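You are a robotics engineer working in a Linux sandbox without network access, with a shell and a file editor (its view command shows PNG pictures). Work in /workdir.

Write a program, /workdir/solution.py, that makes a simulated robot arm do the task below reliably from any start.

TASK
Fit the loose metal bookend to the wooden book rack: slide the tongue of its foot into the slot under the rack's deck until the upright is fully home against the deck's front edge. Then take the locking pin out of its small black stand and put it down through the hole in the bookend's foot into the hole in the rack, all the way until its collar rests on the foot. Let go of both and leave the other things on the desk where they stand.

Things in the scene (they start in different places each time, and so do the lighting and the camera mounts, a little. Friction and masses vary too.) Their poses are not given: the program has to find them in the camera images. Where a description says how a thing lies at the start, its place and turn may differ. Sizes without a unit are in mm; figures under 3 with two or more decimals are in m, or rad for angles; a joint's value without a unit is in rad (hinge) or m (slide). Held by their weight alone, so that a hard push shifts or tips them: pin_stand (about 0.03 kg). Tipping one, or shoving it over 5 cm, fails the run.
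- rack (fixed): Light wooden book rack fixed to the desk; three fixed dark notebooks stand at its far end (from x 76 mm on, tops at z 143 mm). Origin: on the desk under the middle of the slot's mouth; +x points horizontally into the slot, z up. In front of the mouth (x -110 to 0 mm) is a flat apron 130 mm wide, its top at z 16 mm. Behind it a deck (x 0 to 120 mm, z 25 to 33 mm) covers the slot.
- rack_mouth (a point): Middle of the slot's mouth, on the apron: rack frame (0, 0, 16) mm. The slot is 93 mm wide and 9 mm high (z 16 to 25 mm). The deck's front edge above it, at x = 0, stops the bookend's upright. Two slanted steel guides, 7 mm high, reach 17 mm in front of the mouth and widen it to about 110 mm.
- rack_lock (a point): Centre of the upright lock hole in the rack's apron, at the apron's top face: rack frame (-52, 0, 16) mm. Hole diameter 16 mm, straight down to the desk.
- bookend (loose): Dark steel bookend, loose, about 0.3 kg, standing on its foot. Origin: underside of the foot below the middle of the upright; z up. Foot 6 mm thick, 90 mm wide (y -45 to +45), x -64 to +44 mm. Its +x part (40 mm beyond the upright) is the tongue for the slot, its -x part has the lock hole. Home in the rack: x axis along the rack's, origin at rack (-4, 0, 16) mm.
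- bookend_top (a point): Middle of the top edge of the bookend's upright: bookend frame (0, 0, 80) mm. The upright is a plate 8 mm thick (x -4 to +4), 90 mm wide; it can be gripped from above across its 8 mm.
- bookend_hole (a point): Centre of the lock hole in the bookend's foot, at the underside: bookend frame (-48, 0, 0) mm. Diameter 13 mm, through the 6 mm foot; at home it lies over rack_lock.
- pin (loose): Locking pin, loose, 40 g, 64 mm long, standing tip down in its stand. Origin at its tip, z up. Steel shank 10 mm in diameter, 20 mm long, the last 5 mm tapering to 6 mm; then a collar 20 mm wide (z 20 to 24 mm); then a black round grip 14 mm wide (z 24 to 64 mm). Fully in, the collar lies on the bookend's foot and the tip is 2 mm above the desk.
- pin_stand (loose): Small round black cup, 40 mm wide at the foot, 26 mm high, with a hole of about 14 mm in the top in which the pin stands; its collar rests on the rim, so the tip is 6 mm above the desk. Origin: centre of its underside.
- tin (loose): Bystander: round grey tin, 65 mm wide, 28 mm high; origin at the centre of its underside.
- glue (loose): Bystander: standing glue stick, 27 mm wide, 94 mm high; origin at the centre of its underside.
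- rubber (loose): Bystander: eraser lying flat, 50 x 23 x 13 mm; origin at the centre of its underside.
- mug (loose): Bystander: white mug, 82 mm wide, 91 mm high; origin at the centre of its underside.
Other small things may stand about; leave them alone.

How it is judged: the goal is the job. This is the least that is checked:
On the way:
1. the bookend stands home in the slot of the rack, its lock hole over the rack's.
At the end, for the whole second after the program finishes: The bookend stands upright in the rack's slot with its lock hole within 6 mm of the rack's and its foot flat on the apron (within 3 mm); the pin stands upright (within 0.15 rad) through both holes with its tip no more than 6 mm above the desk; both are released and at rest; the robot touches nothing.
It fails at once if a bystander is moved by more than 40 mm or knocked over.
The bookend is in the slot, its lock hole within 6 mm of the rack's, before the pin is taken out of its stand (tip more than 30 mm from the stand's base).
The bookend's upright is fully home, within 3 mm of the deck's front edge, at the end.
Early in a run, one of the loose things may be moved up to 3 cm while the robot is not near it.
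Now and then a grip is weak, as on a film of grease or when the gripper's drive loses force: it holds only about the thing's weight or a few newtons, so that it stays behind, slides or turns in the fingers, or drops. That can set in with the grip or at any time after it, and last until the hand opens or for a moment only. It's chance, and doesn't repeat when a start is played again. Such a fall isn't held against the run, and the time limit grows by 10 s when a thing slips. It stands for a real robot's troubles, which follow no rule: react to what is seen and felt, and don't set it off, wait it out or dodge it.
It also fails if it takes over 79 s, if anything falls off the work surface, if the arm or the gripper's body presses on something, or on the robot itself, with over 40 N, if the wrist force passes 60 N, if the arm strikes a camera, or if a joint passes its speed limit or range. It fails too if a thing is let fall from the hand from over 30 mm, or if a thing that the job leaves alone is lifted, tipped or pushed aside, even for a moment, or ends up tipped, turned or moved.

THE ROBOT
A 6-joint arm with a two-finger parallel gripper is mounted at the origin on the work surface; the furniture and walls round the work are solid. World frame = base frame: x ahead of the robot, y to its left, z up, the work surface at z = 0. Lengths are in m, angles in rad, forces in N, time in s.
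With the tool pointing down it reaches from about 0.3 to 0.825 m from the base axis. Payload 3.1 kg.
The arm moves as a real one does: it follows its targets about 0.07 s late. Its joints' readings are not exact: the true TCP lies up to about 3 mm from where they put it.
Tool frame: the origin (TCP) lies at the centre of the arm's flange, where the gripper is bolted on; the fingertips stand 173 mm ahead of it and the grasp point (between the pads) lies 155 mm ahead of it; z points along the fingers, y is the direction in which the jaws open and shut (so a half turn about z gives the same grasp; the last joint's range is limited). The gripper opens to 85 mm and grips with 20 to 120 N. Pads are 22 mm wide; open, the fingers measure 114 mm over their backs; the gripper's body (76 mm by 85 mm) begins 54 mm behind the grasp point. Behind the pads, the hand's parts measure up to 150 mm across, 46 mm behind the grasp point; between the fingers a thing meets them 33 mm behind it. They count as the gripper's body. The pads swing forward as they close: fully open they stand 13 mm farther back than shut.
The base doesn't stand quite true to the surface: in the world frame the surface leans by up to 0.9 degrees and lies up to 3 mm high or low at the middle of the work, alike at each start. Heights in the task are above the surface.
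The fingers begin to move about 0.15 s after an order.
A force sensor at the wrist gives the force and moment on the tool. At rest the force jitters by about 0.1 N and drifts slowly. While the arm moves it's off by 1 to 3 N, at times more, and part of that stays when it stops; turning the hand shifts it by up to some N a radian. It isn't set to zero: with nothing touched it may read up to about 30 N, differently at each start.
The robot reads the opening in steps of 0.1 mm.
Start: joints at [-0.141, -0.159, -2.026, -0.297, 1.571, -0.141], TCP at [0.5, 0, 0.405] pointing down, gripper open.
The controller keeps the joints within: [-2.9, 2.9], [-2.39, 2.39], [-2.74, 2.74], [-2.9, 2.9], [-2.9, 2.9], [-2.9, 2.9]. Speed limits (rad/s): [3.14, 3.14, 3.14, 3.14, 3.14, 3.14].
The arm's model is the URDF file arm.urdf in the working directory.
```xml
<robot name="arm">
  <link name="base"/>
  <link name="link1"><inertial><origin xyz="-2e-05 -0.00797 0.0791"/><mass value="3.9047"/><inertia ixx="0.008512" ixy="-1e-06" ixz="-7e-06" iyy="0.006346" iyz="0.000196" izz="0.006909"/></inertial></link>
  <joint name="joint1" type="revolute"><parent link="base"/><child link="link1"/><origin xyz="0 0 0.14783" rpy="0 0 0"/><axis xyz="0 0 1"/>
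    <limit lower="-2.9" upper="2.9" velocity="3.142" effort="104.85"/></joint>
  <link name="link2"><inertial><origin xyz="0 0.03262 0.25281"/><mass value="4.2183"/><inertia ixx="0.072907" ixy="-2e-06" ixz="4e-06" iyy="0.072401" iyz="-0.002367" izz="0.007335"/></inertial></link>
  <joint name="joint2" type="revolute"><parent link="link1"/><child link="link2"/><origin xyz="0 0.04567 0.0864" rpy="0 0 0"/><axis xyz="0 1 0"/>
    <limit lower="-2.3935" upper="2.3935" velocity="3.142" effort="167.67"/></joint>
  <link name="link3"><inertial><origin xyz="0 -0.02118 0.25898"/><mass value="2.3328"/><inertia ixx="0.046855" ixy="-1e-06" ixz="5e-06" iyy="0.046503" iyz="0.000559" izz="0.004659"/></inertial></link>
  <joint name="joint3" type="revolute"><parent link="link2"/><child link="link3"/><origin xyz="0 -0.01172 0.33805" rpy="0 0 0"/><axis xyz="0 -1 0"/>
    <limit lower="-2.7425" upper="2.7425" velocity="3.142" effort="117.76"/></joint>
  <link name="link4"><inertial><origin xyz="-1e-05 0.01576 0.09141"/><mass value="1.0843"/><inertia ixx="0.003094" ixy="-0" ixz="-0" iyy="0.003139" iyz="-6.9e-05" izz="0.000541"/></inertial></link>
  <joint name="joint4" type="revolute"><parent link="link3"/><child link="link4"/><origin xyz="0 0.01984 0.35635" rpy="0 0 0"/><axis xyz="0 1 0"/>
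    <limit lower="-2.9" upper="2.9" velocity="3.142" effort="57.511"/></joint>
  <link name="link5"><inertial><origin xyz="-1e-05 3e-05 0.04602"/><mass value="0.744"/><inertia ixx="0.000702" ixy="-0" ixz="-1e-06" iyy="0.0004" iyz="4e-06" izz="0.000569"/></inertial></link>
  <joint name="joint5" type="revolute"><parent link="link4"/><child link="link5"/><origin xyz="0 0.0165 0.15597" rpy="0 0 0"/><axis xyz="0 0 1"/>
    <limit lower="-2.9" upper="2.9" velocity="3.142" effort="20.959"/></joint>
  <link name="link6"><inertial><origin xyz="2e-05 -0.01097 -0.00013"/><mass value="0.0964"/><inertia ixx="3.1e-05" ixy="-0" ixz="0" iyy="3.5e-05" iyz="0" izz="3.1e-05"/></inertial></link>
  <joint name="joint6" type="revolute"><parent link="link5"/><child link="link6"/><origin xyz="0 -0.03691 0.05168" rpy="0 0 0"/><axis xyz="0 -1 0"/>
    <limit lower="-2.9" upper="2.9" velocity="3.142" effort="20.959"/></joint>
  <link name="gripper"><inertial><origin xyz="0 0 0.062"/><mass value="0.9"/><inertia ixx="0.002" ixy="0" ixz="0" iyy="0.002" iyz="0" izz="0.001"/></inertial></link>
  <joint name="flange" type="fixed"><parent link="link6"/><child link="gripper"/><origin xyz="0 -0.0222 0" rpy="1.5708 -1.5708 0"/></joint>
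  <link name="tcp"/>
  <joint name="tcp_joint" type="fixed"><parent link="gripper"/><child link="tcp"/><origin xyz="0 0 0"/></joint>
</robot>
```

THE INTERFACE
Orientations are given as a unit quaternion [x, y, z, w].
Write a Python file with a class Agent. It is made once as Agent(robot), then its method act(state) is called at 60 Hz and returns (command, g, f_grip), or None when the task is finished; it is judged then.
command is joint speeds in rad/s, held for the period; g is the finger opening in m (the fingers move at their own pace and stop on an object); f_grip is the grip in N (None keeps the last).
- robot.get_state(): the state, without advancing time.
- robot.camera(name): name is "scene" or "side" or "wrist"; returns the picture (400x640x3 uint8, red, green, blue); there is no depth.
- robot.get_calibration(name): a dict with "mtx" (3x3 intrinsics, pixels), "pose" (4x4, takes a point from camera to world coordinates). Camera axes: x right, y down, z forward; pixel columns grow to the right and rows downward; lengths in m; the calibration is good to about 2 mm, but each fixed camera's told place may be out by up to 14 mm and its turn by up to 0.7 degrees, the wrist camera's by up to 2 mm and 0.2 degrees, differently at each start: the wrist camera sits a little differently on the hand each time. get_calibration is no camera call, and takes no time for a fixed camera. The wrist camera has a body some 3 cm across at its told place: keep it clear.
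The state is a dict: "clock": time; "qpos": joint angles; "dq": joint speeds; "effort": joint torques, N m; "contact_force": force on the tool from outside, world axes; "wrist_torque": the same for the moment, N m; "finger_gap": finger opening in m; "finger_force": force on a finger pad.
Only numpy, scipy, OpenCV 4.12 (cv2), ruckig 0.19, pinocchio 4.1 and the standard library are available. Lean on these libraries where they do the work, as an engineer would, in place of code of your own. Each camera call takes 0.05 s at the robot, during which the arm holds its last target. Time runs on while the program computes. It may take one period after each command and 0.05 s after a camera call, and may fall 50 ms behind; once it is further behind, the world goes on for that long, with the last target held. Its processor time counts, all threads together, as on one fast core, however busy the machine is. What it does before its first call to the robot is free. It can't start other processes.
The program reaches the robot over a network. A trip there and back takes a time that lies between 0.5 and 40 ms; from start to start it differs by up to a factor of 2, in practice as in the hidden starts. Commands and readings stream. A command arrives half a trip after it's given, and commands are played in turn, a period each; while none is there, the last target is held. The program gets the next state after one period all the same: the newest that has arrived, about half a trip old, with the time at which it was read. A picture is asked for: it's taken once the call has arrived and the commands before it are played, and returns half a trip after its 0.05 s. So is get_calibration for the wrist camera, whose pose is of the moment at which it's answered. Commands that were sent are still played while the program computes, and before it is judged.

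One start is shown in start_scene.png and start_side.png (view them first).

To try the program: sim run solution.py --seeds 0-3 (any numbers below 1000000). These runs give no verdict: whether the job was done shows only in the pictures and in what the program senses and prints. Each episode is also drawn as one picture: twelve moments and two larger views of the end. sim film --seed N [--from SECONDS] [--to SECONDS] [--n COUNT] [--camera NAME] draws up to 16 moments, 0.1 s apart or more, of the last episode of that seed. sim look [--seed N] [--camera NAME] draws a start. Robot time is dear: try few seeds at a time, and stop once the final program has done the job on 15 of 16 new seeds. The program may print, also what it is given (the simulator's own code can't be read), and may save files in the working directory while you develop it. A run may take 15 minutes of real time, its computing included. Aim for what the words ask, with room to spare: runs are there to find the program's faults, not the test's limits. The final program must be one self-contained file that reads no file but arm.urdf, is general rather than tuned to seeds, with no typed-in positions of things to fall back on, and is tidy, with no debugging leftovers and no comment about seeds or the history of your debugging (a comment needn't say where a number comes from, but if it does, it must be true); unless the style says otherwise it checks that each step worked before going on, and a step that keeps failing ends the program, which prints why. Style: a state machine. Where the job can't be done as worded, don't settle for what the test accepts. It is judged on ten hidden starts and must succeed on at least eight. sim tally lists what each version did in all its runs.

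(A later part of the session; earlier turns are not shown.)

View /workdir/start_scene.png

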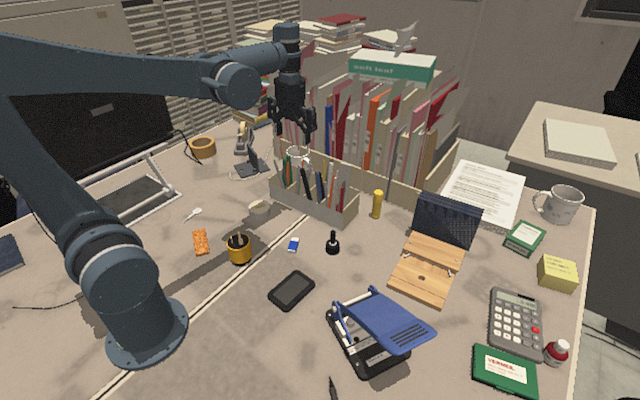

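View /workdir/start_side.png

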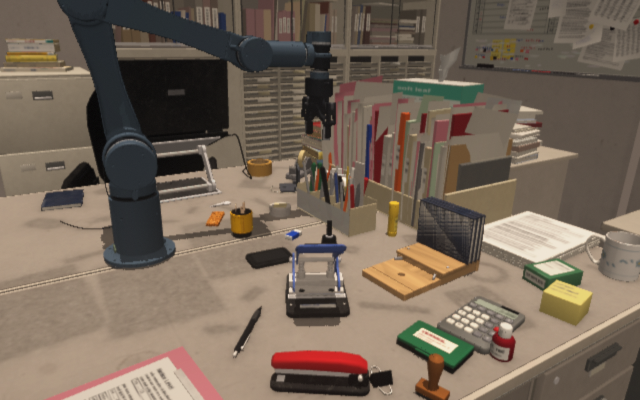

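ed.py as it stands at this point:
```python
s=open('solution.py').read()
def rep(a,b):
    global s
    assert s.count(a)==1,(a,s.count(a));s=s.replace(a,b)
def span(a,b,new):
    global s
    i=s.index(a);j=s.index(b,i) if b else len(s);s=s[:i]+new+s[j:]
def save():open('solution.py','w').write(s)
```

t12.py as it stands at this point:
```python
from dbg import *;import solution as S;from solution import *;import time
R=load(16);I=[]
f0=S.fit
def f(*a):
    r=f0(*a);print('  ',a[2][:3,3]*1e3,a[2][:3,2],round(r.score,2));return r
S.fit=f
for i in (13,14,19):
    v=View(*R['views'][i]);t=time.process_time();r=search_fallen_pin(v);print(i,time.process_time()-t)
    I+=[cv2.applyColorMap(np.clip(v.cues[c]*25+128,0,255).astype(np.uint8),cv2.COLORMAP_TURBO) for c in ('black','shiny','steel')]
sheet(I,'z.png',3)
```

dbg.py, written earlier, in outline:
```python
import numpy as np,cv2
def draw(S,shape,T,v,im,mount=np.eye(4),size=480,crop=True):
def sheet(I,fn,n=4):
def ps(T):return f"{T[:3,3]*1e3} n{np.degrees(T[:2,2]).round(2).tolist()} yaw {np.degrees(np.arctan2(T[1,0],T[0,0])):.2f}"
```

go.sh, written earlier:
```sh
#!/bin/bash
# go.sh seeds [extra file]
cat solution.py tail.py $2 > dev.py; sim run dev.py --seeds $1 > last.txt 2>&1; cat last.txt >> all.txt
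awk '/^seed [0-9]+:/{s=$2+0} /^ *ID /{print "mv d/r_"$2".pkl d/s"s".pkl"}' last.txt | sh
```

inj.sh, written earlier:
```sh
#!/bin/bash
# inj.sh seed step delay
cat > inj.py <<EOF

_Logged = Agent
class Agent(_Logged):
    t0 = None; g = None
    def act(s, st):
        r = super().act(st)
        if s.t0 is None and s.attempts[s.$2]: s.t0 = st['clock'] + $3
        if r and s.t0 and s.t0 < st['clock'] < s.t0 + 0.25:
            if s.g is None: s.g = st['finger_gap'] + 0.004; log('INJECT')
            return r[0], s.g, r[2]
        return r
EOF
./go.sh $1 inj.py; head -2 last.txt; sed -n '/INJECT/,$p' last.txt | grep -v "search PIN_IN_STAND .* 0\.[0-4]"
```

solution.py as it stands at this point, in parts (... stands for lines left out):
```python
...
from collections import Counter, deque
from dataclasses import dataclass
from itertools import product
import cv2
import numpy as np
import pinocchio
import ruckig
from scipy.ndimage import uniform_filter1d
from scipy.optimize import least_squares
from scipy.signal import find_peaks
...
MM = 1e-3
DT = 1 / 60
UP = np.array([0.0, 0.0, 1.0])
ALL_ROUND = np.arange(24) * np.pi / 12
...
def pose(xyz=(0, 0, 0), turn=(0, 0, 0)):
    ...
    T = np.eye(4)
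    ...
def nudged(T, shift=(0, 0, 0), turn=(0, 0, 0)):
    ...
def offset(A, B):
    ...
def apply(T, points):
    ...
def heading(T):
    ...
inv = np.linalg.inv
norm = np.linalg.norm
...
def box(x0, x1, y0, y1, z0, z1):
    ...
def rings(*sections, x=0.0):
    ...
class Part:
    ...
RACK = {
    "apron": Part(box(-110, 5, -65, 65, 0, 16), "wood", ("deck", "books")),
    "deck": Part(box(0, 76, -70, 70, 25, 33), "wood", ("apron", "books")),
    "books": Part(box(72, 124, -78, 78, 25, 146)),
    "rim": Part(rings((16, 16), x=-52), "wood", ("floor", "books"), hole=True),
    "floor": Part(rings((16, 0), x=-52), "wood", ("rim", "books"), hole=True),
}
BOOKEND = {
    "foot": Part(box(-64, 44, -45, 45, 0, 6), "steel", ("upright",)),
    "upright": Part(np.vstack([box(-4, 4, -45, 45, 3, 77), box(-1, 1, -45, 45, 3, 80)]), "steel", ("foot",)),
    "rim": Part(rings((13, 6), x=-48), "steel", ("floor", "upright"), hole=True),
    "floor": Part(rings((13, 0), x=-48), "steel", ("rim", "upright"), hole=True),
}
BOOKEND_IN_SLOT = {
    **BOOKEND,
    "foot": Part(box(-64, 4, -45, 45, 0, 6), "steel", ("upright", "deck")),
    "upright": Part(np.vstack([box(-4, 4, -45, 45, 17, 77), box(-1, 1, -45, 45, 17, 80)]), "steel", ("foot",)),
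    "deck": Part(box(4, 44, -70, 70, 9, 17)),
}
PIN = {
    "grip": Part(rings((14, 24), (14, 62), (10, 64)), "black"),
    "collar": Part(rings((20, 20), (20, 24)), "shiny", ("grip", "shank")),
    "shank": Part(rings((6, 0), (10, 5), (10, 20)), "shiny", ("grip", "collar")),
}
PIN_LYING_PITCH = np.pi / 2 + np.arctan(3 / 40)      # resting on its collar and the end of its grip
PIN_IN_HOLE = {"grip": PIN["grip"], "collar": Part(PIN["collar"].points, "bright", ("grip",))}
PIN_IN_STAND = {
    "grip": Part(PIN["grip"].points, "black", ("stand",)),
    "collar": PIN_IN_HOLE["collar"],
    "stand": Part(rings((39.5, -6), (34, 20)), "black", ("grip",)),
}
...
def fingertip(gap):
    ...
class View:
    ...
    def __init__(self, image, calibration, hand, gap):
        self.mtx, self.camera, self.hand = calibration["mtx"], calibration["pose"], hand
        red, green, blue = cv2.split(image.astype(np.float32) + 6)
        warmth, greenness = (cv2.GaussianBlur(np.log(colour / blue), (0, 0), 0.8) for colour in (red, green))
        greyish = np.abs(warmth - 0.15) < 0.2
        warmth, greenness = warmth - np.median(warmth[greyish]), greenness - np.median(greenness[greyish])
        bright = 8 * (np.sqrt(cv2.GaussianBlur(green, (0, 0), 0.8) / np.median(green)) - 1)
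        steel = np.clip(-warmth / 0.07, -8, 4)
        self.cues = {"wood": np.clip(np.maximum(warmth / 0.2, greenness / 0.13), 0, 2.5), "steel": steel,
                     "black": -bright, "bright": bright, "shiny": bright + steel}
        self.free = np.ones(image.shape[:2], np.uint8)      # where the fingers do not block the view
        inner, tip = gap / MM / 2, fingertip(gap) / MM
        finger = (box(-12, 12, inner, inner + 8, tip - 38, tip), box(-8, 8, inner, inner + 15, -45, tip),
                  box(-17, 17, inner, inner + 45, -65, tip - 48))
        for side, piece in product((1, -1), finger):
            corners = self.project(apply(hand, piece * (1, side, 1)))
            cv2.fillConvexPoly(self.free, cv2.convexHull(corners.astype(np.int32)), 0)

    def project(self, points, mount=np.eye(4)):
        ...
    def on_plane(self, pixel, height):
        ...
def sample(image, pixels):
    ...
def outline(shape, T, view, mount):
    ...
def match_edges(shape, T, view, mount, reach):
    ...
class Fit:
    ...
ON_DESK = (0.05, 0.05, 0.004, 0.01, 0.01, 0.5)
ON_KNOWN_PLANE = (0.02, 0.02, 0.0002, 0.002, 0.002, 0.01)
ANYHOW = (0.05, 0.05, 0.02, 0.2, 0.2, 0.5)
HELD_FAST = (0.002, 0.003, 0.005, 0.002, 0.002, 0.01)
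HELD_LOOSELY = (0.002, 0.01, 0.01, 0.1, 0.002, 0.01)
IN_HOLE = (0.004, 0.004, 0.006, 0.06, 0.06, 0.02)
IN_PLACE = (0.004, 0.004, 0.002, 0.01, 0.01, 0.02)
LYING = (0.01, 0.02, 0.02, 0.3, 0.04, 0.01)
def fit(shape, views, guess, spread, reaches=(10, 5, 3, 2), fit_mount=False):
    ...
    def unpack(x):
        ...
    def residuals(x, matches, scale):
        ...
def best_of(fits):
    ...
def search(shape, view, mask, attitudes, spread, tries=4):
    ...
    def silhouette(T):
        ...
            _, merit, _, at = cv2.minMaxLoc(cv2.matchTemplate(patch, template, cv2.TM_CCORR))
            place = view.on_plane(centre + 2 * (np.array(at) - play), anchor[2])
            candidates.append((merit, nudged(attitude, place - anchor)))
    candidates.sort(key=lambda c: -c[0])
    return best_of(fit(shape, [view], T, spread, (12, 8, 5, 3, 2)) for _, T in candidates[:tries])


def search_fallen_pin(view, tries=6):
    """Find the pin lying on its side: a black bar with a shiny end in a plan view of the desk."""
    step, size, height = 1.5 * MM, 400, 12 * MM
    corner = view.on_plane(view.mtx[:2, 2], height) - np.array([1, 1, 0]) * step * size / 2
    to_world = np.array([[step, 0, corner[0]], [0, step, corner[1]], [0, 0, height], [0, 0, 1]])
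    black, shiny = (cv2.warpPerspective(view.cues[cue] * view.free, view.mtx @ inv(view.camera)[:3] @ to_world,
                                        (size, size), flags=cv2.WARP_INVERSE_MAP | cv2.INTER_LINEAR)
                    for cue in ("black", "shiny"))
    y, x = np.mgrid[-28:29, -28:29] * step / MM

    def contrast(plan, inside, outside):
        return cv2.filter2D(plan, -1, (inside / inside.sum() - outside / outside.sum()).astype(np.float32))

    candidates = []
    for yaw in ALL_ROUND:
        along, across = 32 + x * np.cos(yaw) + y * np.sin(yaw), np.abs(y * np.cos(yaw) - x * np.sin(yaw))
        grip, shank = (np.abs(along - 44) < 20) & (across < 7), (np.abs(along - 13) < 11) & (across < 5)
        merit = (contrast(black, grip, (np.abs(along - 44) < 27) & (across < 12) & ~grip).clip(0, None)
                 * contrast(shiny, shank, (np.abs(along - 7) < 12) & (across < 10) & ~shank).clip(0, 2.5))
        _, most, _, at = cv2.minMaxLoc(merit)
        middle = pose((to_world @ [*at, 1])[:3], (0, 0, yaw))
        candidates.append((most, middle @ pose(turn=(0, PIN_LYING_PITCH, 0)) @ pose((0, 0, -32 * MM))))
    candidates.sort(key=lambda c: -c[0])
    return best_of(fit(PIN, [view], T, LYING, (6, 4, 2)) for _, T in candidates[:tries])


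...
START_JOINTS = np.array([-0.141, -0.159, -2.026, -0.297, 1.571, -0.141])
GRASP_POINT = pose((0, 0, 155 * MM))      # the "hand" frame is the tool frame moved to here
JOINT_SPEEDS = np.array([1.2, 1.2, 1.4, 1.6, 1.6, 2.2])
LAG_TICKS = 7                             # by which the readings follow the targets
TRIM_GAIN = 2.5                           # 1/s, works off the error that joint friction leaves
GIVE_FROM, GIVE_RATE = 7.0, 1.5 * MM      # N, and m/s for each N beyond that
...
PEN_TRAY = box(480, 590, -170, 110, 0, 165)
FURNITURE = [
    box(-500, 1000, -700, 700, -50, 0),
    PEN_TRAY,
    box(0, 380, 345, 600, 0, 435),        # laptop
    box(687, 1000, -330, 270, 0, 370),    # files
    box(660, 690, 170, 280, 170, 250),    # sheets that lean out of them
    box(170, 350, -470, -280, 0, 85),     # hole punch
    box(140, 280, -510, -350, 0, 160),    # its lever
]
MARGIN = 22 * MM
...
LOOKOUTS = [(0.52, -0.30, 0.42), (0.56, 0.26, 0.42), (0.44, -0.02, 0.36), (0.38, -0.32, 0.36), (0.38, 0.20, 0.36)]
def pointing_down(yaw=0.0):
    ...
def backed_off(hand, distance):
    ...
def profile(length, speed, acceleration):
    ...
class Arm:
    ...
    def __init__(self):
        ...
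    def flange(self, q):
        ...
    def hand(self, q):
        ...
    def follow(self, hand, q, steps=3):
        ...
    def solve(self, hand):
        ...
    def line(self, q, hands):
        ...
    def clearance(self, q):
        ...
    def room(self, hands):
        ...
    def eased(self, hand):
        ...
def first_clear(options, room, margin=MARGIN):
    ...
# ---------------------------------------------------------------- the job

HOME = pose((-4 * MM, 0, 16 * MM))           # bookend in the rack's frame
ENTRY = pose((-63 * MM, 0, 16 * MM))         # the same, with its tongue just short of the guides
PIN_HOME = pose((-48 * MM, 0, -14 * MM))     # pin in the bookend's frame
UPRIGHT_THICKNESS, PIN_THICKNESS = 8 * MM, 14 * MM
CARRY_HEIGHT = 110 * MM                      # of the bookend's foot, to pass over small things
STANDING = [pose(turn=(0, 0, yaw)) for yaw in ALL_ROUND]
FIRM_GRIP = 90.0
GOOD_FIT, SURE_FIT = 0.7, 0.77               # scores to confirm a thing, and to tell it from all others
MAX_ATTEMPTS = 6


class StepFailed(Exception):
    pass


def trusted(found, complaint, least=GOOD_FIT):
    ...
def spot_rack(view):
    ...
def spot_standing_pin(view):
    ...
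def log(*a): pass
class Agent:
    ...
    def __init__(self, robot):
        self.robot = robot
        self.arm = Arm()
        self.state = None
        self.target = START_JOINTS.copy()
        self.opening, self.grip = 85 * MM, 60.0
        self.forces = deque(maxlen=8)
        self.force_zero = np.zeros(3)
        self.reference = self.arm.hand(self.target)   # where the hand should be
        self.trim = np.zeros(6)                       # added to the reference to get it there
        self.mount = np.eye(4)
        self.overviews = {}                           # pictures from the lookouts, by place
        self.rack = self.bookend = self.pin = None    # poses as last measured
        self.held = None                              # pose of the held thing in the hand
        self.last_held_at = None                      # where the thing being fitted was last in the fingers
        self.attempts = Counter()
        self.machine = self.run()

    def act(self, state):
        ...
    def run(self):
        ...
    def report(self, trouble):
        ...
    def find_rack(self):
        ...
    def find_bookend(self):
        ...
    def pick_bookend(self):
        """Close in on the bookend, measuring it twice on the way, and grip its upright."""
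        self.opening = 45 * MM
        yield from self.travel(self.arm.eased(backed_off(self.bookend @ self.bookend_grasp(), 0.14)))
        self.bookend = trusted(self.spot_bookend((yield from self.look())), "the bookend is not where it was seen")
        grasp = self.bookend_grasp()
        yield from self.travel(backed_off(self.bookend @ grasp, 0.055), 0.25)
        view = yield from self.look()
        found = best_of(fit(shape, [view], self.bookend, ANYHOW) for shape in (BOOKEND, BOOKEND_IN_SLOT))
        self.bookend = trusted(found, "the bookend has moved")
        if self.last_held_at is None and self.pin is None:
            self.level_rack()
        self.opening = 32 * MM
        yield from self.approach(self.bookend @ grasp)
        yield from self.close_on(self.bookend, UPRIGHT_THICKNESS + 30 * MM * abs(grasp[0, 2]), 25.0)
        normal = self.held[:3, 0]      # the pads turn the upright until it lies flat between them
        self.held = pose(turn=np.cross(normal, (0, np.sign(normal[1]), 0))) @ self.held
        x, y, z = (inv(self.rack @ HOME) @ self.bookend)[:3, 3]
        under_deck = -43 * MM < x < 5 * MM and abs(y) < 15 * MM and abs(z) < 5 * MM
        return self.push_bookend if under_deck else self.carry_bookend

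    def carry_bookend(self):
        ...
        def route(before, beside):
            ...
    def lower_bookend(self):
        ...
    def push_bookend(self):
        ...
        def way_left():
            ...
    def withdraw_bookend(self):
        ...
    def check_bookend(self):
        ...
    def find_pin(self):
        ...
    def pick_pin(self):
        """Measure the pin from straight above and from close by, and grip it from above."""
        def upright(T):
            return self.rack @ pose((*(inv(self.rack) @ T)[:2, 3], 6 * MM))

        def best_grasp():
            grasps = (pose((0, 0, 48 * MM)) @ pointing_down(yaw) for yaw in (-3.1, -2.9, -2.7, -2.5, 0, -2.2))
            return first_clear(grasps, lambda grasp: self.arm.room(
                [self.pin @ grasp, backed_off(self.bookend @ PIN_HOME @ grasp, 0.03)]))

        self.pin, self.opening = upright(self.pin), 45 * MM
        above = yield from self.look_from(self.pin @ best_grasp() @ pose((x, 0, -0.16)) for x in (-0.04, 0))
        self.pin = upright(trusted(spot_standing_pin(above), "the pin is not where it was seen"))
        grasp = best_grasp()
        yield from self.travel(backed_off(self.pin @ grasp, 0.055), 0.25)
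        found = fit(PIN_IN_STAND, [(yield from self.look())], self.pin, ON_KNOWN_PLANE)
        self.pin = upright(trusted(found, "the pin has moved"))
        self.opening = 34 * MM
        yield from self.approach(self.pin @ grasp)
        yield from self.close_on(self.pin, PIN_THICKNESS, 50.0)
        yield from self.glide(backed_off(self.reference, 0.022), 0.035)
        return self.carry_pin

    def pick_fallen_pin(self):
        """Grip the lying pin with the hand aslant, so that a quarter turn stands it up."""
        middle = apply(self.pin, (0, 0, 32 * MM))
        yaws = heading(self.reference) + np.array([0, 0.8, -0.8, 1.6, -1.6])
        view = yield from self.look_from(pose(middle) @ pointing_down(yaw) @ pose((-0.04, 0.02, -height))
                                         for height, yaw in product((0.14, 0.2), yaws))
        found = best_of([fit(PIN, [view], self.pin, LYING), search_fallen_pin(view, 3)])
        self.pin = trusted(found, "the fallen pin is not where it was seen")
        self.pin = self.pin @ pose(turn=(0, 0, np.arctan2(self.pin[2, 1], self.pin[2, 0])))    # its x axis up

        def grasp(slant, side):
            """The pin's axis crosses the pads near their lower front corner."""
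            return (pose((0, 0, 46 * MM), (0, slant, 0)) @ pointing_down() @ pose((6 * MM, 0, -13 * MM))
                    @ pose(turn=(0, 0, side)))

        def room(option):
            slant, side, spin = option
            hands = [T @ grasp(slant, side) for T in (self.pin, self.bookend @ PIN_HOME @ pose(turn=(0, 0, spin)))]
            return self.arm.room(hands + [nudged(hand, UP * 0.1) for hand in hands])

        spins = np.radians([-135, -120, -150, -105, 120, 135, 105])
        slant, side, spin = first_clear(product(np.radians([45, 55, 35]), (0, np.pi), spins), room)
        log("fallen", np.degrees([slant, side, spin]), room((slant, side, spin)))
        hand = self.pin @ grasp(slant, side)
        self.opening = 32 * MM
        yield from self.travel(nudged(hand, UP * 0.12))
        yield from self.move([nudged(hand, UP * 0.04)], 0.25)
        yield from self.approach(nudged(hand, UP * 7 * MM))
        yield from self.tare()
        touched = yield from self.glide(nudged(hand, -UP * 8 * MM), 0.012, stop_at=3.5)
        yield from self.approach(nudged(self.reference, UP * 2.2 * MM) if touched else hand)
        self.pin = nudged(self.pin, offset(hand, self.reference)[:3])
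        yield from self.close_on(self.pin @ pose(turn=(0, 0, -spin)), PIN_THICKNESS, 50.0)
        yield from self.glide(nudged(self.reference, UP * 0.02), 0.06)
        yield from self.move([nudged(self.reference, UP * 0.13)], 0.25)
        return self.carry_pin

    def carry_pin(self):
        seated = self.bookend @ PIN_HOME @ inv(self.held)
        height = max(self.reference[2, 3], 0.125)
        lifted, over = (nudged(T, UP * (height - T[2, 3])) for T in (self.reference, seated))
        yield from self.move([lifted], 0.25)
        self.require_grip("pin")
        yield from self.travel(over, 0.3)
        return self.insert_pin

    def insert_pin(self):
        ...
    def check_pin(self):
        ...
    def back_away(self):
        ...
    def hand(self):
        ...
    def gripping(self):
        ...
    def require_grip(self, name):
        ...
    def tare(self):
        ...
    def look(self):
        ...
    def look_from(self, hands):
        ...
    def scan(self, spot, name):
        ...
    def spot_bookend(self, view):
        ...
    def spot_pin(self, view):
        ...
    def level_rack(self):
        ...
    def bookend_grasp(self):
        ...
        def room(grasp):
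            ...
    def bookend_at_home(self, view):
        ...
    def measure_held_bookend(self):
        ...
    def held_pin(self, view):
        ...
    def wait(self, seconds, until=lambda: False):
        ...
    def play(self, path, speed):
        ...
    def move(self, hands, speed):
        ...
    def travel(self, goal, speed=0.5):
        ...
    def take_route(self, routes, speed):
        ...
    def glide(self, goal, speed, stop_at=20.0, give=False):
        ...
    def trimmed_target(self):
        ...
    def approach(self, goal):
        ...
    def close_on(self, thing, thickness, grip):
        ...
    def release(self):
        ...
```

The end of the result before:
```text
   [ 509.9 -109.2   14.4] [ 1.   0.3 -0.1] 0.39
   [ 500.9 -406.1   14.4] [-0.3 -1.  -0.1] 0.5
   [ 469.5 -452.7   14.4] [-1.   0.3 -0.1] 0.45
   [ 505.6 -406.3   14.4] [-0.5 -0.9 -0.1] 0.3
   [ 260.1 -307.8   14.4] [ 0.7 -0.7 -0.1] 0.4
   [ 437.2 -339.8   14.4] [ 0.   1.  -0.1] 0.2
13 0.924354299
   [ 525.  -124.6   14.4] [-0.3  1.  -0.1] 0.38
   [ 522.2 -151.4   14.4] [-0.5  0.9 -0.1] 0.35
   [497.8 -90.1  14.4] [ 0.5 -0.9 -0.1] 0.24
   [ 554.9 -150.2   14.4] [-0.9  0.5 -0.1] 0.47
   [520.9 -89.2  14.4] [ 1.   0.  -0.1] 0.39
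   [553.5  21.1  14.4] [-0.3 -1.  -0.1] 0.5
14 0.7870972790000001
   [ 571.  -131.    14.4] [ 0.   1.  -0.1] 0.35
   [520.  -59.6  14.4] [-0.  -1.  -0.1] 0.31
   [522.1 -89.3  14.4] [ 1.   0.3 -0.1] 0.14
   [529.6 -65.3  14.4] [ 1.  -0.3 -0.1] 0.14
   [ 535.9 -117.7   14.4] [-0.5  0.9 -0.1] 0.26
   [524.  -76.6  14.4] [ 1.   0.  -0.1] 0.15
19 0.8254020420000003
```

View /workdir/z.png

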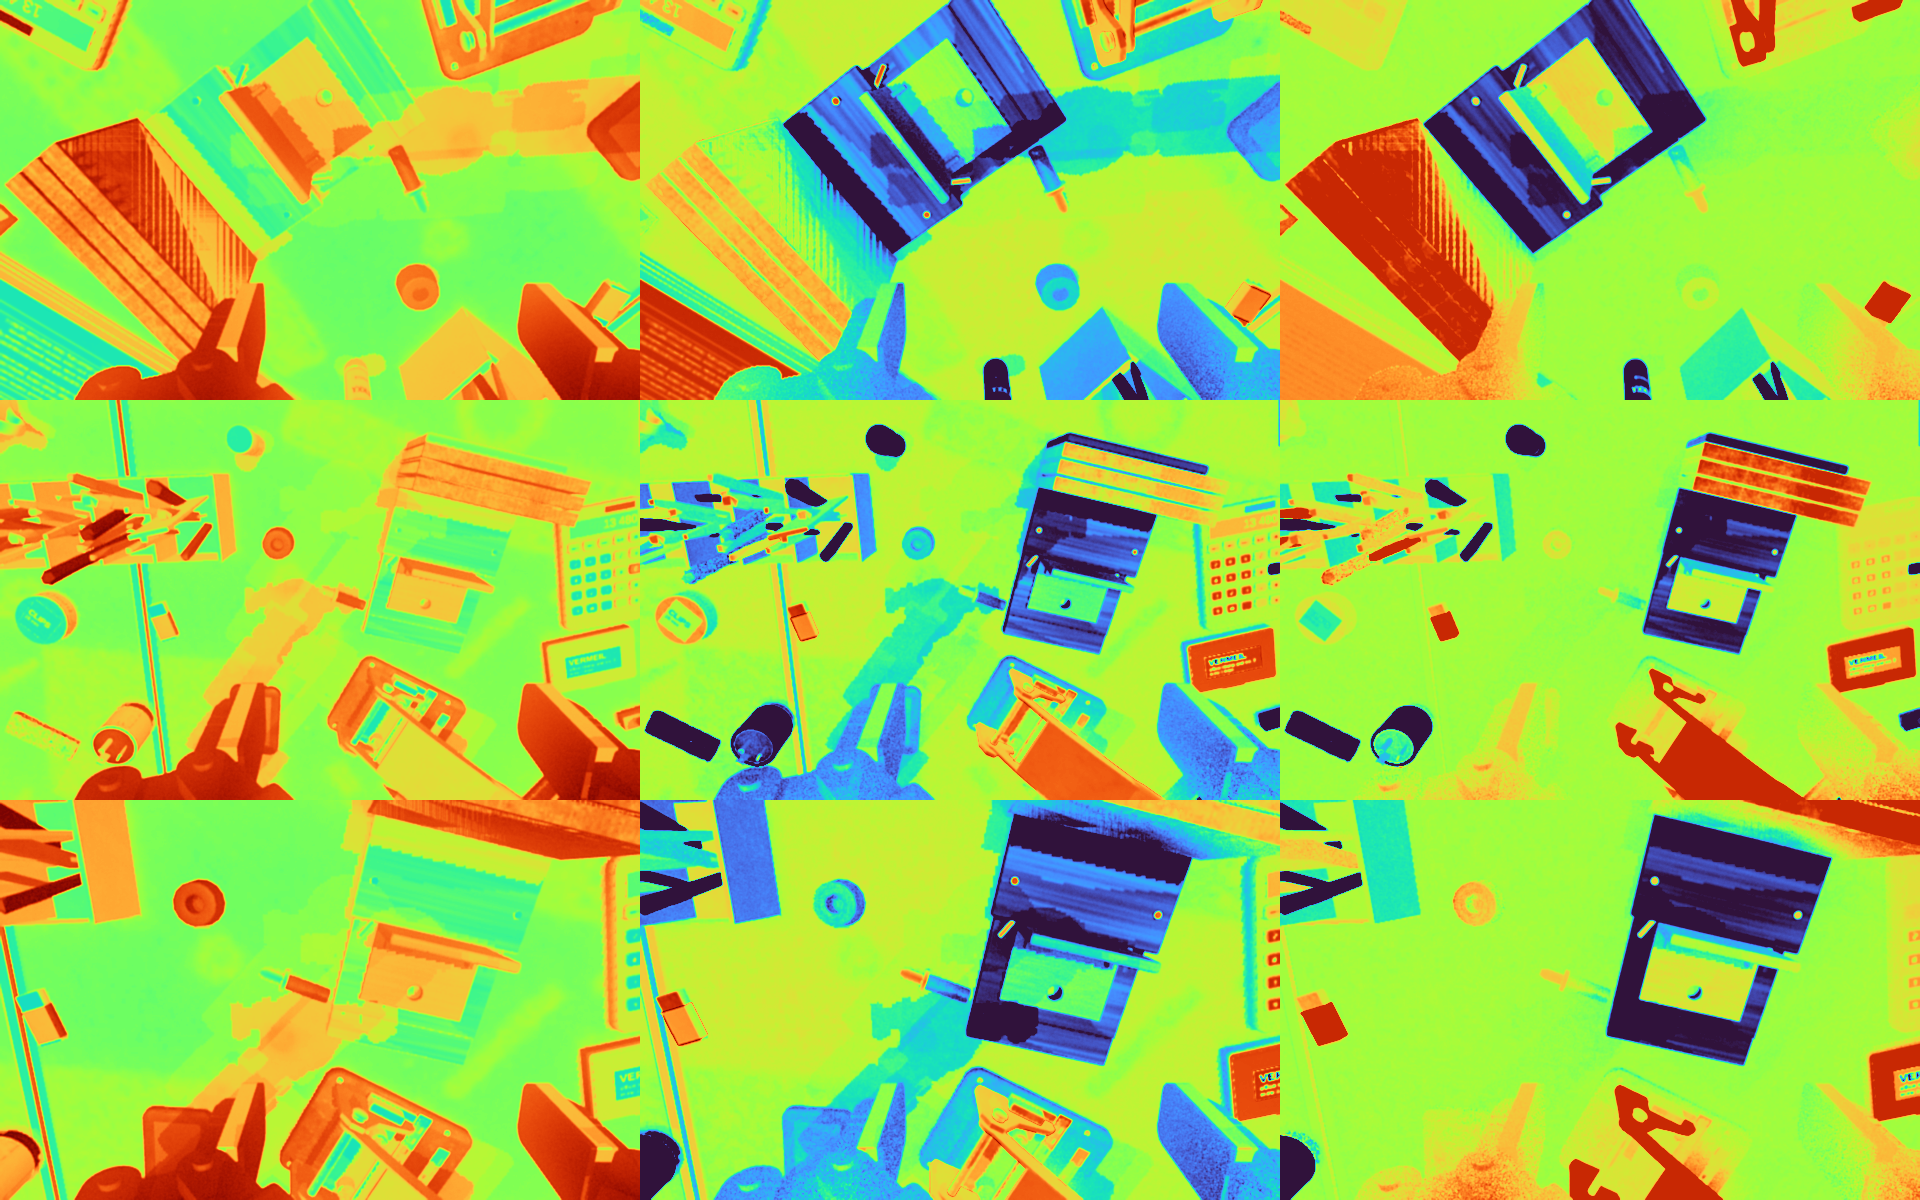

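```bash
cd /workdir; python - <<'E'
from ed import *
rep('"shiny": bright + steel}','"shiny": 1.3 * steel + 0.3 * bright}')
span("def search_fallen_pin","        middle = pose((to_world",'''def search_fallen_pin(view, tries=5):
    """Find the pin lying on its side, by counting edges that face the right way in a plan view of the desk."""
    step, size, height, pad = 1.5 * MM, 440, 12 * MM, 24
    corner = view.on_plane(view.mtx[:2, 2], height) - np.array([1, 1, 0]) * step * size / 2
    to_world = np.array([[step, 0, corner[0]], [0, step, corner[1]], [0, 0, height], [0, 0, 1]])
    to_picture = view.mtx @ inv(view.camera)[:3] @ to_world
    facing = {}
    for cue in ("black", "shiny"):
        plan = cv2.warpPerspective(view.cues[cue], to_picture, (size, size),
                                   flags=cv2.WARP_INVERSE_MAP | cv2.INTER_LINEAR)
        dx, dy = (cv2.Sobel(plan, -1, *order, scale=-0.25) for order in ((1, 0), (0, 1)))
        least = np.maximum(0.93 * cv2.magnitude(dx, dy), 0.5)
        edges = (cv2.addWeighted(dx, np.cos(a), dy, np.sin(a), 0) > least for a in ALL_ROUND)
        facing[cue] = [np.pad(cv2.dilate(e.astype(np.uint8), None), pad) for e in edges]

    # The pin from above: cue, mm along from its middle, mm across, and the way the edge faces in quarter turns.
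    marks = [("black", x, 7 * side, side) for x in range(-4, 31, 4) for side in (1, -1)]
    marks += [("black", x, y, turns) for x, turns in ((32, 0), (-8, 2)) for y in (-4, -2, 0, 2, 4)]
    marks += [("shiny", x, 5 * side, side) for x in range(-28, -14, 2) for side in (1, -1)]
    marks += [("shiny", -32, y, 2) for y in (-1, 0, 1)] + [("shiny", -10, 10 * side, side) for side in (1, -1)]
    candidates = []
    for i, yaw in enumerate(ALL_ROUND):
        votes = np.zeros((size, size), np.uint8)
        for cue, x, y, turns in marks:
            left, top, _ = pad + np.round(apply(STANDING[i], (x, y, 0)) * MM / step).astype(int)
            votes += facing[cue][(i + turns * len(ALL_ROUND) // 4) % len(ALL_ROUND)][top:top + size, left:left + size]
        _, most, _, at = cv2.minMaxLoc(votes)
''')
rep("STANDING = [pose(turn=(0, 0, yaw)) for yaw in ALL_ROUND]\n","")
rep("\n\nRACK = {","\n\nSTANDING = [pose(turn=(0, 0, yaw)) for yaw in ALL_ROUND]\nRACK = {")
save()
E
sed -i 's/(13,14,19)/(13,14,15,16,19)/' t12.py; OMP_NUM_THREADS=1 python t12.py
cat > t13.py <<'E'
from dbg import *;from solution import *
A=Arm();A.camera=np.array([.0742,-.0245,-.123])
def grasp(slant, side):return (pose((0, 0, 46 * MM), (0, slant, 0)) @ pointing_down() @ pose((6 * MM, 0, -13 * MM))@ pose(turn=(0, 0, side)))
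sp=[-165,-150,-135,-120,-105,105,120,135,150];print(sp)
for xy,yaw in (((.484,-.414),-12.7),((.48,-.455),-4),((.547,-.427),10),((.53,-.3),-23)):
    r=pose((*xy,0),(0,0,np.radians(yaw)));A.obstacles['rack']=r,[box(76, 120, -75, 75, 0, 143), box(-110, 120, -70, 70, 0, 25)];A.obstacles['b']=r@HOME,[box(-4, 4, -45, 45, 0, 80)]
    for sl in (35,45):
        for sd in (0,np.pi):print(xy,sl,round(sd),np.array([A.room([r@HOME@PIN_HOME@pose(turn=(0,0,np.radians(s)))@grasp(np.radians(sl),sd)]) for s in sp])*1e3)
r=pose((.484,-.414,0),(0,0,-.22));A.obstacles['rack']=r,A.obstacles['rack'][1];A.obstacles['b']=r@HOME,A.obstacles['b'][1]
print(list(range(0,360,30)))
for xy in ((.45,-.3),(.42,-.22)):
  for sl in (35,45,55,70):
    for sd in (0,np.pi):print(xy,sl,round(sd),np.array([A.room([pose((*xy,.009),(0,0,y))@pose(turn=(0,PIN_LYING_PITCH,0))@pose((0,0,-.032))@grasp(np.radians(sl),sd)]) for y in ALL_ROUND[::2]])*1e3)
E
sed -i 's/@pose((0,0,-.032))@/@pose((0,0,-.032),(0,0,np.pi))@/' t13.py; python t13.py
```

```text
   [ 445.4 -268.1   14.4] [-0.3 -1.  -0.1] 0.96
13 0.1124545899999998
   [ 444.  -271.4   14.4] [-0.3 -1.  -0.1] 0.96
14 0.0912008879999997
   [ 445.1 -270.    14.4] [-0.3 -1.  -0.1] 0.98
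15 0.092518922
   [ 450.7 -277.9   14.4] [-0.5 -0.9 -0.1] 0.73
   [ 446.1 -276.2   14.4] [-0.3 -1.  -0.1] 0.77
   [ 570.6 -195.4   14.4] [-0.3  1.  -0.1] 0.51
   [209.   95.7  14.4] [ 1.  -0.3 -0.1] 0.0
   [483.3 107.6  14.4] [ 0.5 -0.9 -0.1] 0.45
16 0.1624987149999999
   [ 445.7 -269.2   14.4] [-0.3 -1.  -0.1] 1.0
19 0.09736165899999971
[-165, -150, -135, -120, -105, 105, 120, 135, 150]
(0.484, -0.414) 35 0 [-11.3   1.4   8.7  10.3  -2.7  -2.7  11.   -inf  -inf]
(0.484, -0.414) 35 3 [ 4.   5.2  8.7 10.3 -2.7 -2.7 11.  11.6 10.3]
(0.484, -0.414) 45 0 [-20.5 -19.2  -7.6   0.3   0.8   0.8  -0.2  -inf  -inf]
(0.484, -0.414) 45 3 [-14.8 -11.   -7.6   0.3   0.8   0.8   9.3   3.7  -2.7]
(0.48, -0.455) 35 0 [-10.3   5.4   5.4   6.2  -2.7  -2.7  -inf  -inf  -6.7]
(0.48, -0.455) 35 3 [ 2.5  5.4  5.4  6.2 -2.7 -2.7  8.1  5.4  6.2]
(0.48, -0.455) 45 0 [-19.3  -8.   -1.    1.3   0.8   0.8  -inf  -inf -19.5]
(0.48, -0.455) 45 3 [-16.6  -8.   -1.    1.3   0.8   0.8   3.5  -2.1  -9.4]
(0.547, -0.427) 35 0 [13.6 38.5 25.  11.  -2.7 -2.7 -inf -inf  0.6]
(0.547, -0.427) 35 3 [13.6 38.5 25.  11.  -2.7 -2.7 11.   5.8  0.6]
(0.547, -0.427) 45 0 [ -9.2  36.2  31.1  16.2   0.8   0.8  -inf  -inf -22.3]
(0.547, -0.427) 45 3 [ -9.2  36.2  31.1  16.2   0.8   0.8   7.6  -4.5 -22.3]
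(0.53, -0.3) 35 0 [  6.4   6.4   7.5  11.   -2.7 -23.2 -21.6  -2.9   9.3]
(0.53, -0.3) 35 3 [ 38.1  37.5  25.   11.   -2.7 -23.2 -21.6  -2.9  14.1]
(0.53, -0.3) 45 0 [-19.5 -19.5 -19.5   2.9   0.8 -42.2 -32.7  -4.4  -inf]
(0.53, -0.3) 45 3 [ 21.1  20.   24.4  16.2   0.8 -42.2 -32.7  -4.4   5. ]
[0, 30, 60, 90, 120, 150, 180, 210, 240, 270, 300, 330]
(0.45, -0.3) 35 0 [ -2.1 -20.6 -38.  -26.6 -50.   -inf -50.  -40.3 -12.9 -24.1  -inf  -inf]
(0.45, -0.3) 35 3 [ -3.2 -20.6 -38.  -26.6 -50.   -inf -50.  -40.3 -22.  -24.1 -34.7 -41.8]
(0.45, -0.3) 45 0 [  6.7  -1.5 -38.  -13.  -38.2 -43.8 -32.1 -31.5  -1.2 -18.6  -inf  -inf]
(0.45, -0.3) 45 3 [  6.7  -1.5 -38.  -13.  -38.2  -inf -32.1 -31.5  -2.  -18.6 -42.4 -38. ]
(0.45, -0.3) 55 0 [ 11.8  21.  -19.2  -8.    9.6  -4.  -17.7  -8.    4.9 -19.8  -inf  -inf]
(0.45, -0.3) 55 3 [ 11.8  10.4 -22.   -8.    9.6  -inf -22.  -22.    4.9 -22.  -40.  -22. ]
(0.45, -0.3) 70 0 [ 3.1 27.3 20.1 18.  17.  15.4  8.8 15.2 -0.9 -3.1 -inf -inf]
(0.45, -0.3) 70 3 [  3.1  20.7 -18.6  18.   17.   -inf  -3.1  -3.1  -0.9 -14.1 -16.2  -9.3]
(0.42, -0.22) 35 0 [ -inf -44.  -44.   -7.   -inf  -inf -50.  -40.3 -40.2  -2.4  -inf  -inf]
(0.42, -0.22) 35 3 [-17.  -44.  -44.   -7.   -inf  -inf -50.  -40.3 -40.2 -22.  -22.   -3.2]
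(0.42, -0.22) 45 0 [-17.  -44.  -44.   -7.  -30.5  -inf  -7.  -28.1 -18.4   3.   -inf  -inf]
(0.42, -0.22) 45 3 [-17.  -44.  -44.   -7.  -30.5  -inf  -7.  -28.1 -18.4  -2.   -1.8  16. ]
(0.42, -0.22) 55 0 [-17.  -44.  -38.   -7.   21.2   7.   -6.9 -19.7 -10.6   3.   -inf  -inf]
(0.42, -0.22) 55 3 [-17.  -44.  -38.   -7.   21.2  -inf  -6.9 -22.  -10.6   3.   16.3  20.1]
(0.42, -0.22) 70 0 [ -7.8 -28.7 -18.7  -6.7  22.4  24.1   7.5   3.3   7.1   8.1  12.1  -inf]
(0.42, -0.22) 70 3 [ -7.8 -28.7 -18.7  -6.7  22.4  -inf   7.5  -3.1   7.1   8.1  28.4  12.4]
```

```bash
cd /workdir; cat > sm.sh <<'E'
grep -E "^seed.*:.*\(|peaks|failed|Giving|Done|stuck|stopped|crept|Error|Trace|File|pin at|seat error|held |slid" last.txt | sed 's/peaks.*limit)://'
E
cat > t14.py <<'E'
from dbg import *;import sys
for s in sys.argv[1:]:
    R=load(s);o=[];last=0
    for x in R['ticks'][::6]:
        f=x[0]['finger_force']
        if abs(f-last)>8:o.append(f"{x[0]['clock']:.1f}:{f:.0f}");last=f
    print(s,*o)
E
./go.sh 20-27; sh sm.sh; python t14.py 10 11 12 13 20 21 22 23 24 25 26 27
```

```text
seed 20: ran (40.04 s, 0.73 s of it while the program computed)
   {'wrist_N': 17.68, 'joint_speed': 0.7}
    [15.36] held [-0.  -0.2  0.7 -0.  -0.   1.2] 0.884
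    [18.08] held [-0.  -0.   0.1  0.   0.  -0.1] 0.8656
    [32.34] slid 0 3.2743235
    [35.71] slid 0 3.428111
    [35.71] pin at [ 0.8 -1.5 -0.4] -0.4316
    [38.73] seat error [ -0.   -1.   -0.4   4.  -15.5  -0.1]
    Done: the bookend is home and the pin is in.
seed 21: ran (40.11 s, 0.87 s of it while the program computed)
   {'wrist_N': 20.12, 'joint_speed': 0.7}
    [15.10] held [0.5 0.2 0.3 0.  0.  0.1] 0.8767
    [17.77] held [-0.   0.   0.   0.   0.   0.2] 0.8767
    [32.52] slid 1 3.3165793
    [36.02] slid 1 3.3128076
    [36.02] pin at [1.6 0.  0.6] 0.5802
    [38.80] seat error [  1.    0.3   0.2  12.7 -21.3  -0.1]
    Done: the bookend is home and the pin is in.
seed 22: ran (41.17 s, 0.97 s of it while the program computed)
   {'wrist_N': 17.73, 'joint_speed': 0.7}
    [14.98] held [ -0.5  -0.  -24.7   1.1   0.6   1.5] 1
    [18.07] held [-0.1  4.6 -0.7  0.2 -0.1 -1.1] 0.8034
    [33.14] slid 2 3.4644604
    [36.85] slid 4.5 3.4552803
    [36.85] pin at [ 0.4 -1.2 -2.8] 1.685
    [39.87] seat error [  1.3  -0.4   0.1  12.2 -19.3  -0.1]
    Done: the bookend is home and the pin is in.
seed 23: ran (40.8 s, 0.78 s of it while the program computed)
   {'wrist_N': 21.58, 'joint_speed': 0.7}
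    [15.14] held [ 1.2  2.4  2.2  0.1 -0.1 -0. ] 0.9158
    [18.08] held [ 0.  -0.   0.1  0.1  0.   0.7] 0.8974
    [33.03] slid 2 4.100853
    [36.54] slid 2 4.283064
    [36.54] pin at [ 1.6 -0.2  0.2] 0.1528
    [39.50] seat error [  1.4   0.9   0.3  17.3 -14.   -0.1]
    Done: the bookend is home and the pin is in.
seed 24: ran (51.32 s, 0.91 s of it while the program computed)
   {'wrist_N': 14.02, 'joint_speed': 0.7}
    15.2 s: carry_bookend failed: the bookend slipped out of the fingers
    [23.52] held [0.1 0.1 0.2 0.1 0.  0.4] 0.8974
    [26.26] held [-0.1 -0.1 -2.5  0.   0.   0.3] 0.9208
    [43.18] slid 2.5 3.4607844
    [47.02] slid 2.5 3.5579755
    [47.02] pin at [ 0.8 -1.3 -0.5] -0.4594
    [50.02] seat error [  0.6  -0.7   0.3  11.5 -21.3  -0. ]
    Done: the bookend is home and the pin is in.
seed 25: ran (41.08 s, 0.68 s of it while the program computed)
   {'wrist_N': 21.65, 'joint_speed': 0.7}
    [15.39] held [-0.3  0.1  0.6  0.   0.1  0.8] 0.93
    [18.16] held [-0.   0.   0.1  0.1  0.   0. ] 0.8287
    [33.00] slid 1.5 3.2212374
    [36.80] slid 1.5 3.4744132
    [36.80] pin at [ 0.9 -1.2  0.2] 0.1969
    [39.77] seat error [ 0.2 -0.6  0.8  7.8 -6.6 -0.2]
    Done: the bookend is home and the pin is in.
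seed 26: ran (41.76 s, 0.72 s of it while the program computed)
   {'wrist_N': 15.92, 'joint_speed': 0.7}
    [15.38] held [-0.6  0.1  0.4  0.   0.  -1.9] 0.9074
    [18.52] held [-0.1  0.   0.1  0.2  0.1  0.1] 0.8889
    [33.64] slid 1 4.879735
    [37.42] slid 1 4.651225
    [37.42] pin at [ 0.6 -1.3  0.1] 0.1002
    [40.45] seat error [  0.7   0.1   0.7  14.5 -23.2  -0.4]
    Done: the bookend is home and the pin is in.
seed 27: ran (41.01 s, 0.75 s of it while the program computed)
   {'wrist_N': 19.95, 'joint_speed': 0.7}
    [15.21] held [ 0.9 -0.3  0.3  0.2 -0.1  0.5] 0.935
    [18.23] held [-0.1 -0.  -0.   0.3  0.1  0.3] 0.9593
    [32.68] slid 2 3.5637927
    [36.54] slid 2 3.4706666
    [36.54] pin at [ 1.5 -0.4 -0.2] -0.2269
    [39.65] seat error [  1.4   0.3  -0.5   9.8 -18.    0.1]
    Done: the bookend is home and the pin is in.
10 12.9:28 13.1:91 23.2:0 29.0:49 29.2:38 29.3:2 37.1:18 37.2:49 44.1:0
11 13.2:28 13.5:90 23.5:0 29.5:51 31.7:6 31.8:51 37.4:0
12 13.3:30 13.5:91 23.5:0 29.4:49 31.5:3 31.6:51 36.8:0
13 13.3:30 13.7:90 24.0:0 30.2:49 30.5:29 37.3:3
20 13.2:28 14.2:92 23.3:0 29.3:17 29.4:49 36.0:0
21 13.0:30 14.0:92 23.1:0 29.0:17 29.1:49 36.4:0
22 12.9:27 13.9:94 23.1:71 23.2:0 29.4:49 29.6:26 29.7:12 37.1:2
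23 12.9:24 13.9:92 23.1:0 30.0:51 36.9:0
24 13.1:22 13.7:13 14.5:0 21.4:22 22.4:94 25.4:32 25.5:92 31.7:0 40.0:49 47.3:25 47.4:0
25 13.3:28 14.3:92 23.6:0 30.1:49 37.1:0
26 13.2:28 14.2:92 23.9:0 30.2:49 37.7:0
27 13.1:29 14.1:92 23.4:0 29.3:49 36.8:25 36.9:0
```

```bash
cd /workdir; python - <<'E'
from ed import *
rep('"""Grip the lying pin with the hand aslant, so that a quarter turn stands it up."""','"""Feel for the surface under the lying pin and grip the pin\'s end with the tips of the pads."""')
span("        self.pin = self.pin @ pose(turn=(0, 0, np.arctan2","    def carry_pin",'''        end, along = apply(self.pin, UP * PIN_PIVOT), np.arctan2(self.pin[1, 2], self.pin[0, 2])
        hands = (pose(end) @ pointing_down(along + side) @ pose(turn=(0, lean, 0)) @ pose(-PAD_PIVOT)
                 for lean, side in product((0, 0.25, -0.25, 0.5, -0.5), (0, np.pi)))
        hand = first_clear(hands, lambda hand: self.arm.room([hand, backed_off(hand, 0.14)]), MARGIN / 2)
        self.opening = 30 * MM
        yield from self.travel(backed_off(hand, 0.13))
        yield from self.move([backed_off(hand, 0.05)], 0.25)
        yield from self.approach(nudged(hand, UP * 6 * MM))
        yield from self.tare()
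        touched = yield from self.glide(nudged(hand, -UP * 8 * MM), 0.012, stop_at=3.5)
        yield from self.approach(nudged(self.reference, UP * 2 * MM) if touched else hand)
        yield from self.close_on(self.pin, PIN_THICKNESS, 20.0)
        yield from self.move([backed_off(self.reference, 0.12)], 0.2)
        return self.stand_pin_up

    def stand_pin_up(self):
        """Set the pin's tip against the apron's edge and swing the hand over it: the pin turns between the pads."""
        side = 0.0 if self.held[0, 2] < 0 else np.pi

        def swing(edge):
            """Poses of the hand for an edge whose x axis points into the apron."""
            hands = []
            for share in np.linspace(0, 1, 6):
                rise = SWING_LEAN + share * (np.pi / 2 - SWING_LEAN)
                pivot = (-PIN_PIVOT * np.cos(rise) - (1 + 3 * share) * MM, 0, PIN_PIVOT * np.sin(rise) + 7 * MM)
                hands.append(edge @ pose(pivot, (0, (1 - share) * SWING_LEAN, 0))
                             @ pointing_down(side) @ pose(-PAD_PIVOT))
            return [nudged(hands[0], -edge[:3, 0] * 8 * MM), *hands]

        def room(edge):
            hands = swing(edge)
            from_stand = min(norm(hand[:2, 3] - self.stand[:2]) for hand in hands) - 40 * MM
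            return min(from_stand, self.arm.room(hands + [nudged(hands[0], UP * 0.1)]))

        self.require_grip("pin")
        edges = [pose((x * MM, 65 * MM, 0), (0, 0, -np.pi / 2)) for x in (-80, -98)]
        edges += [pose((-110 * MM, y * MM, 0)) for y in (45, 0, -45)]
        edge = first_clear((self.rack @ edge for edge in edges), room, MARGIN / 2)
        log("edge", (inv(self.rack) @ edge)[:3, 3] / MM, room(edge) / MM)
        first, *rest = swing(edge)
        yield from self.travel(nudged(first, UP * 0.09), 0.3)
        yield from self.move([nudged(first, UP * 0.025)], 0.2)
        yield from self.approach(first)
        for hand in rest:
            if (yield from self.glide(hand, 0.05, stop_at=25)):
                raise StepFailed("the pin would not turn")
        self.require_grip("pin")
        self.grip = PIN_GRIP
        self.held = inv(self.hand()) @ edge @ pose((-5 * MM, 0, 7 * MM))
        yield from self.glide(nudged(self.reference, (UP * 25 - edge[:3, 0] * 8) * MM), 0.06)
        spins = (self.held @ pose(turn=(0, 0, heading(self.bookend) - heading(edge) + a)) for a in (0, 0.8, -0.8, 1.5, -1.5))
        self.held = first_clear(spins, lambda held: self.arm.room([self.bookend @ PIN_HOME @ inv(held)]), MARGIN / 2)
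        return self.carry_pin

''')
rep("PIN_THICKNESS, 50.0)","PIN_THICKNESS, PIN_GRIP)")
rep("PIN_THICKNESS, 20.0)","PIN_THICKNESS, LIGHT_GRIP)")
rep("abs(grasp[0, 2]), 25.0)","abs(grasp[0, 2]), LIGHT_GRIP)")
rep("FIRM_GRIP = 90.0\n","""PIN_PIVOT = 60 * MM                          # a fallen pin is gripped this far from its tip,
PAD_PIVOT = UP * 12 * MM                     # at this point of the hand,
SWING_LEAN = 0.6                             # and meets the apron's edge with the hand leaning this much
LIGHT_GRIP, PIN_GRIP, FIRM_GRIP = 22.0, 50.0, 90.0
""")
rep('''"the pin has moved"))
''','''"the pin has moved"))
        self.stand = self.pin[:3, 3]
''')
rep("        self.held = None   ","        self.stand = None                             # place of the pin's stand\n        self.held = None   ")
save()
E
./inj.sh 16 carry_pin 1.0 | head -70
```

```text
seed 16: stopped at 36.27 s: the program stopped with an error, or used up its computing time (36.27 s, 1.02 s of it while the program computed)
  peaks (forces smoothed over 0.04 s; joint_speed as a share of its limit): {'wrist_N': 20.81, 'joint_speed': 0.7}
    [31.56] INJECT
    [32.41] STEP insert_pin
    32.6 s: insert_pin failed: the pin slipped out of the fingers
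    [32.62] STEP back_away
    [34.06] STEP find_pin
    [34.95] fit PIN_IN_HOLE [13] 0.16 [ 436.  -403.4    4.8] n [1.1 0.5] yaw -12.7 
    [34.95] fallen PIN [13] 0.96 [ 442.5 -267.5   12.1] n [-22.5 -52.5] yaw 59.9 
    [34.95] STEP pick_fallen_pin
    [36.27] fit PIN [14] 1.00 [ 443.3 -268.5   13.6] n [-22.6 -52.5] yaw 59.4 
seed 16 drawn, picture: /workdir/pics/film_36_16.png
1 run
```

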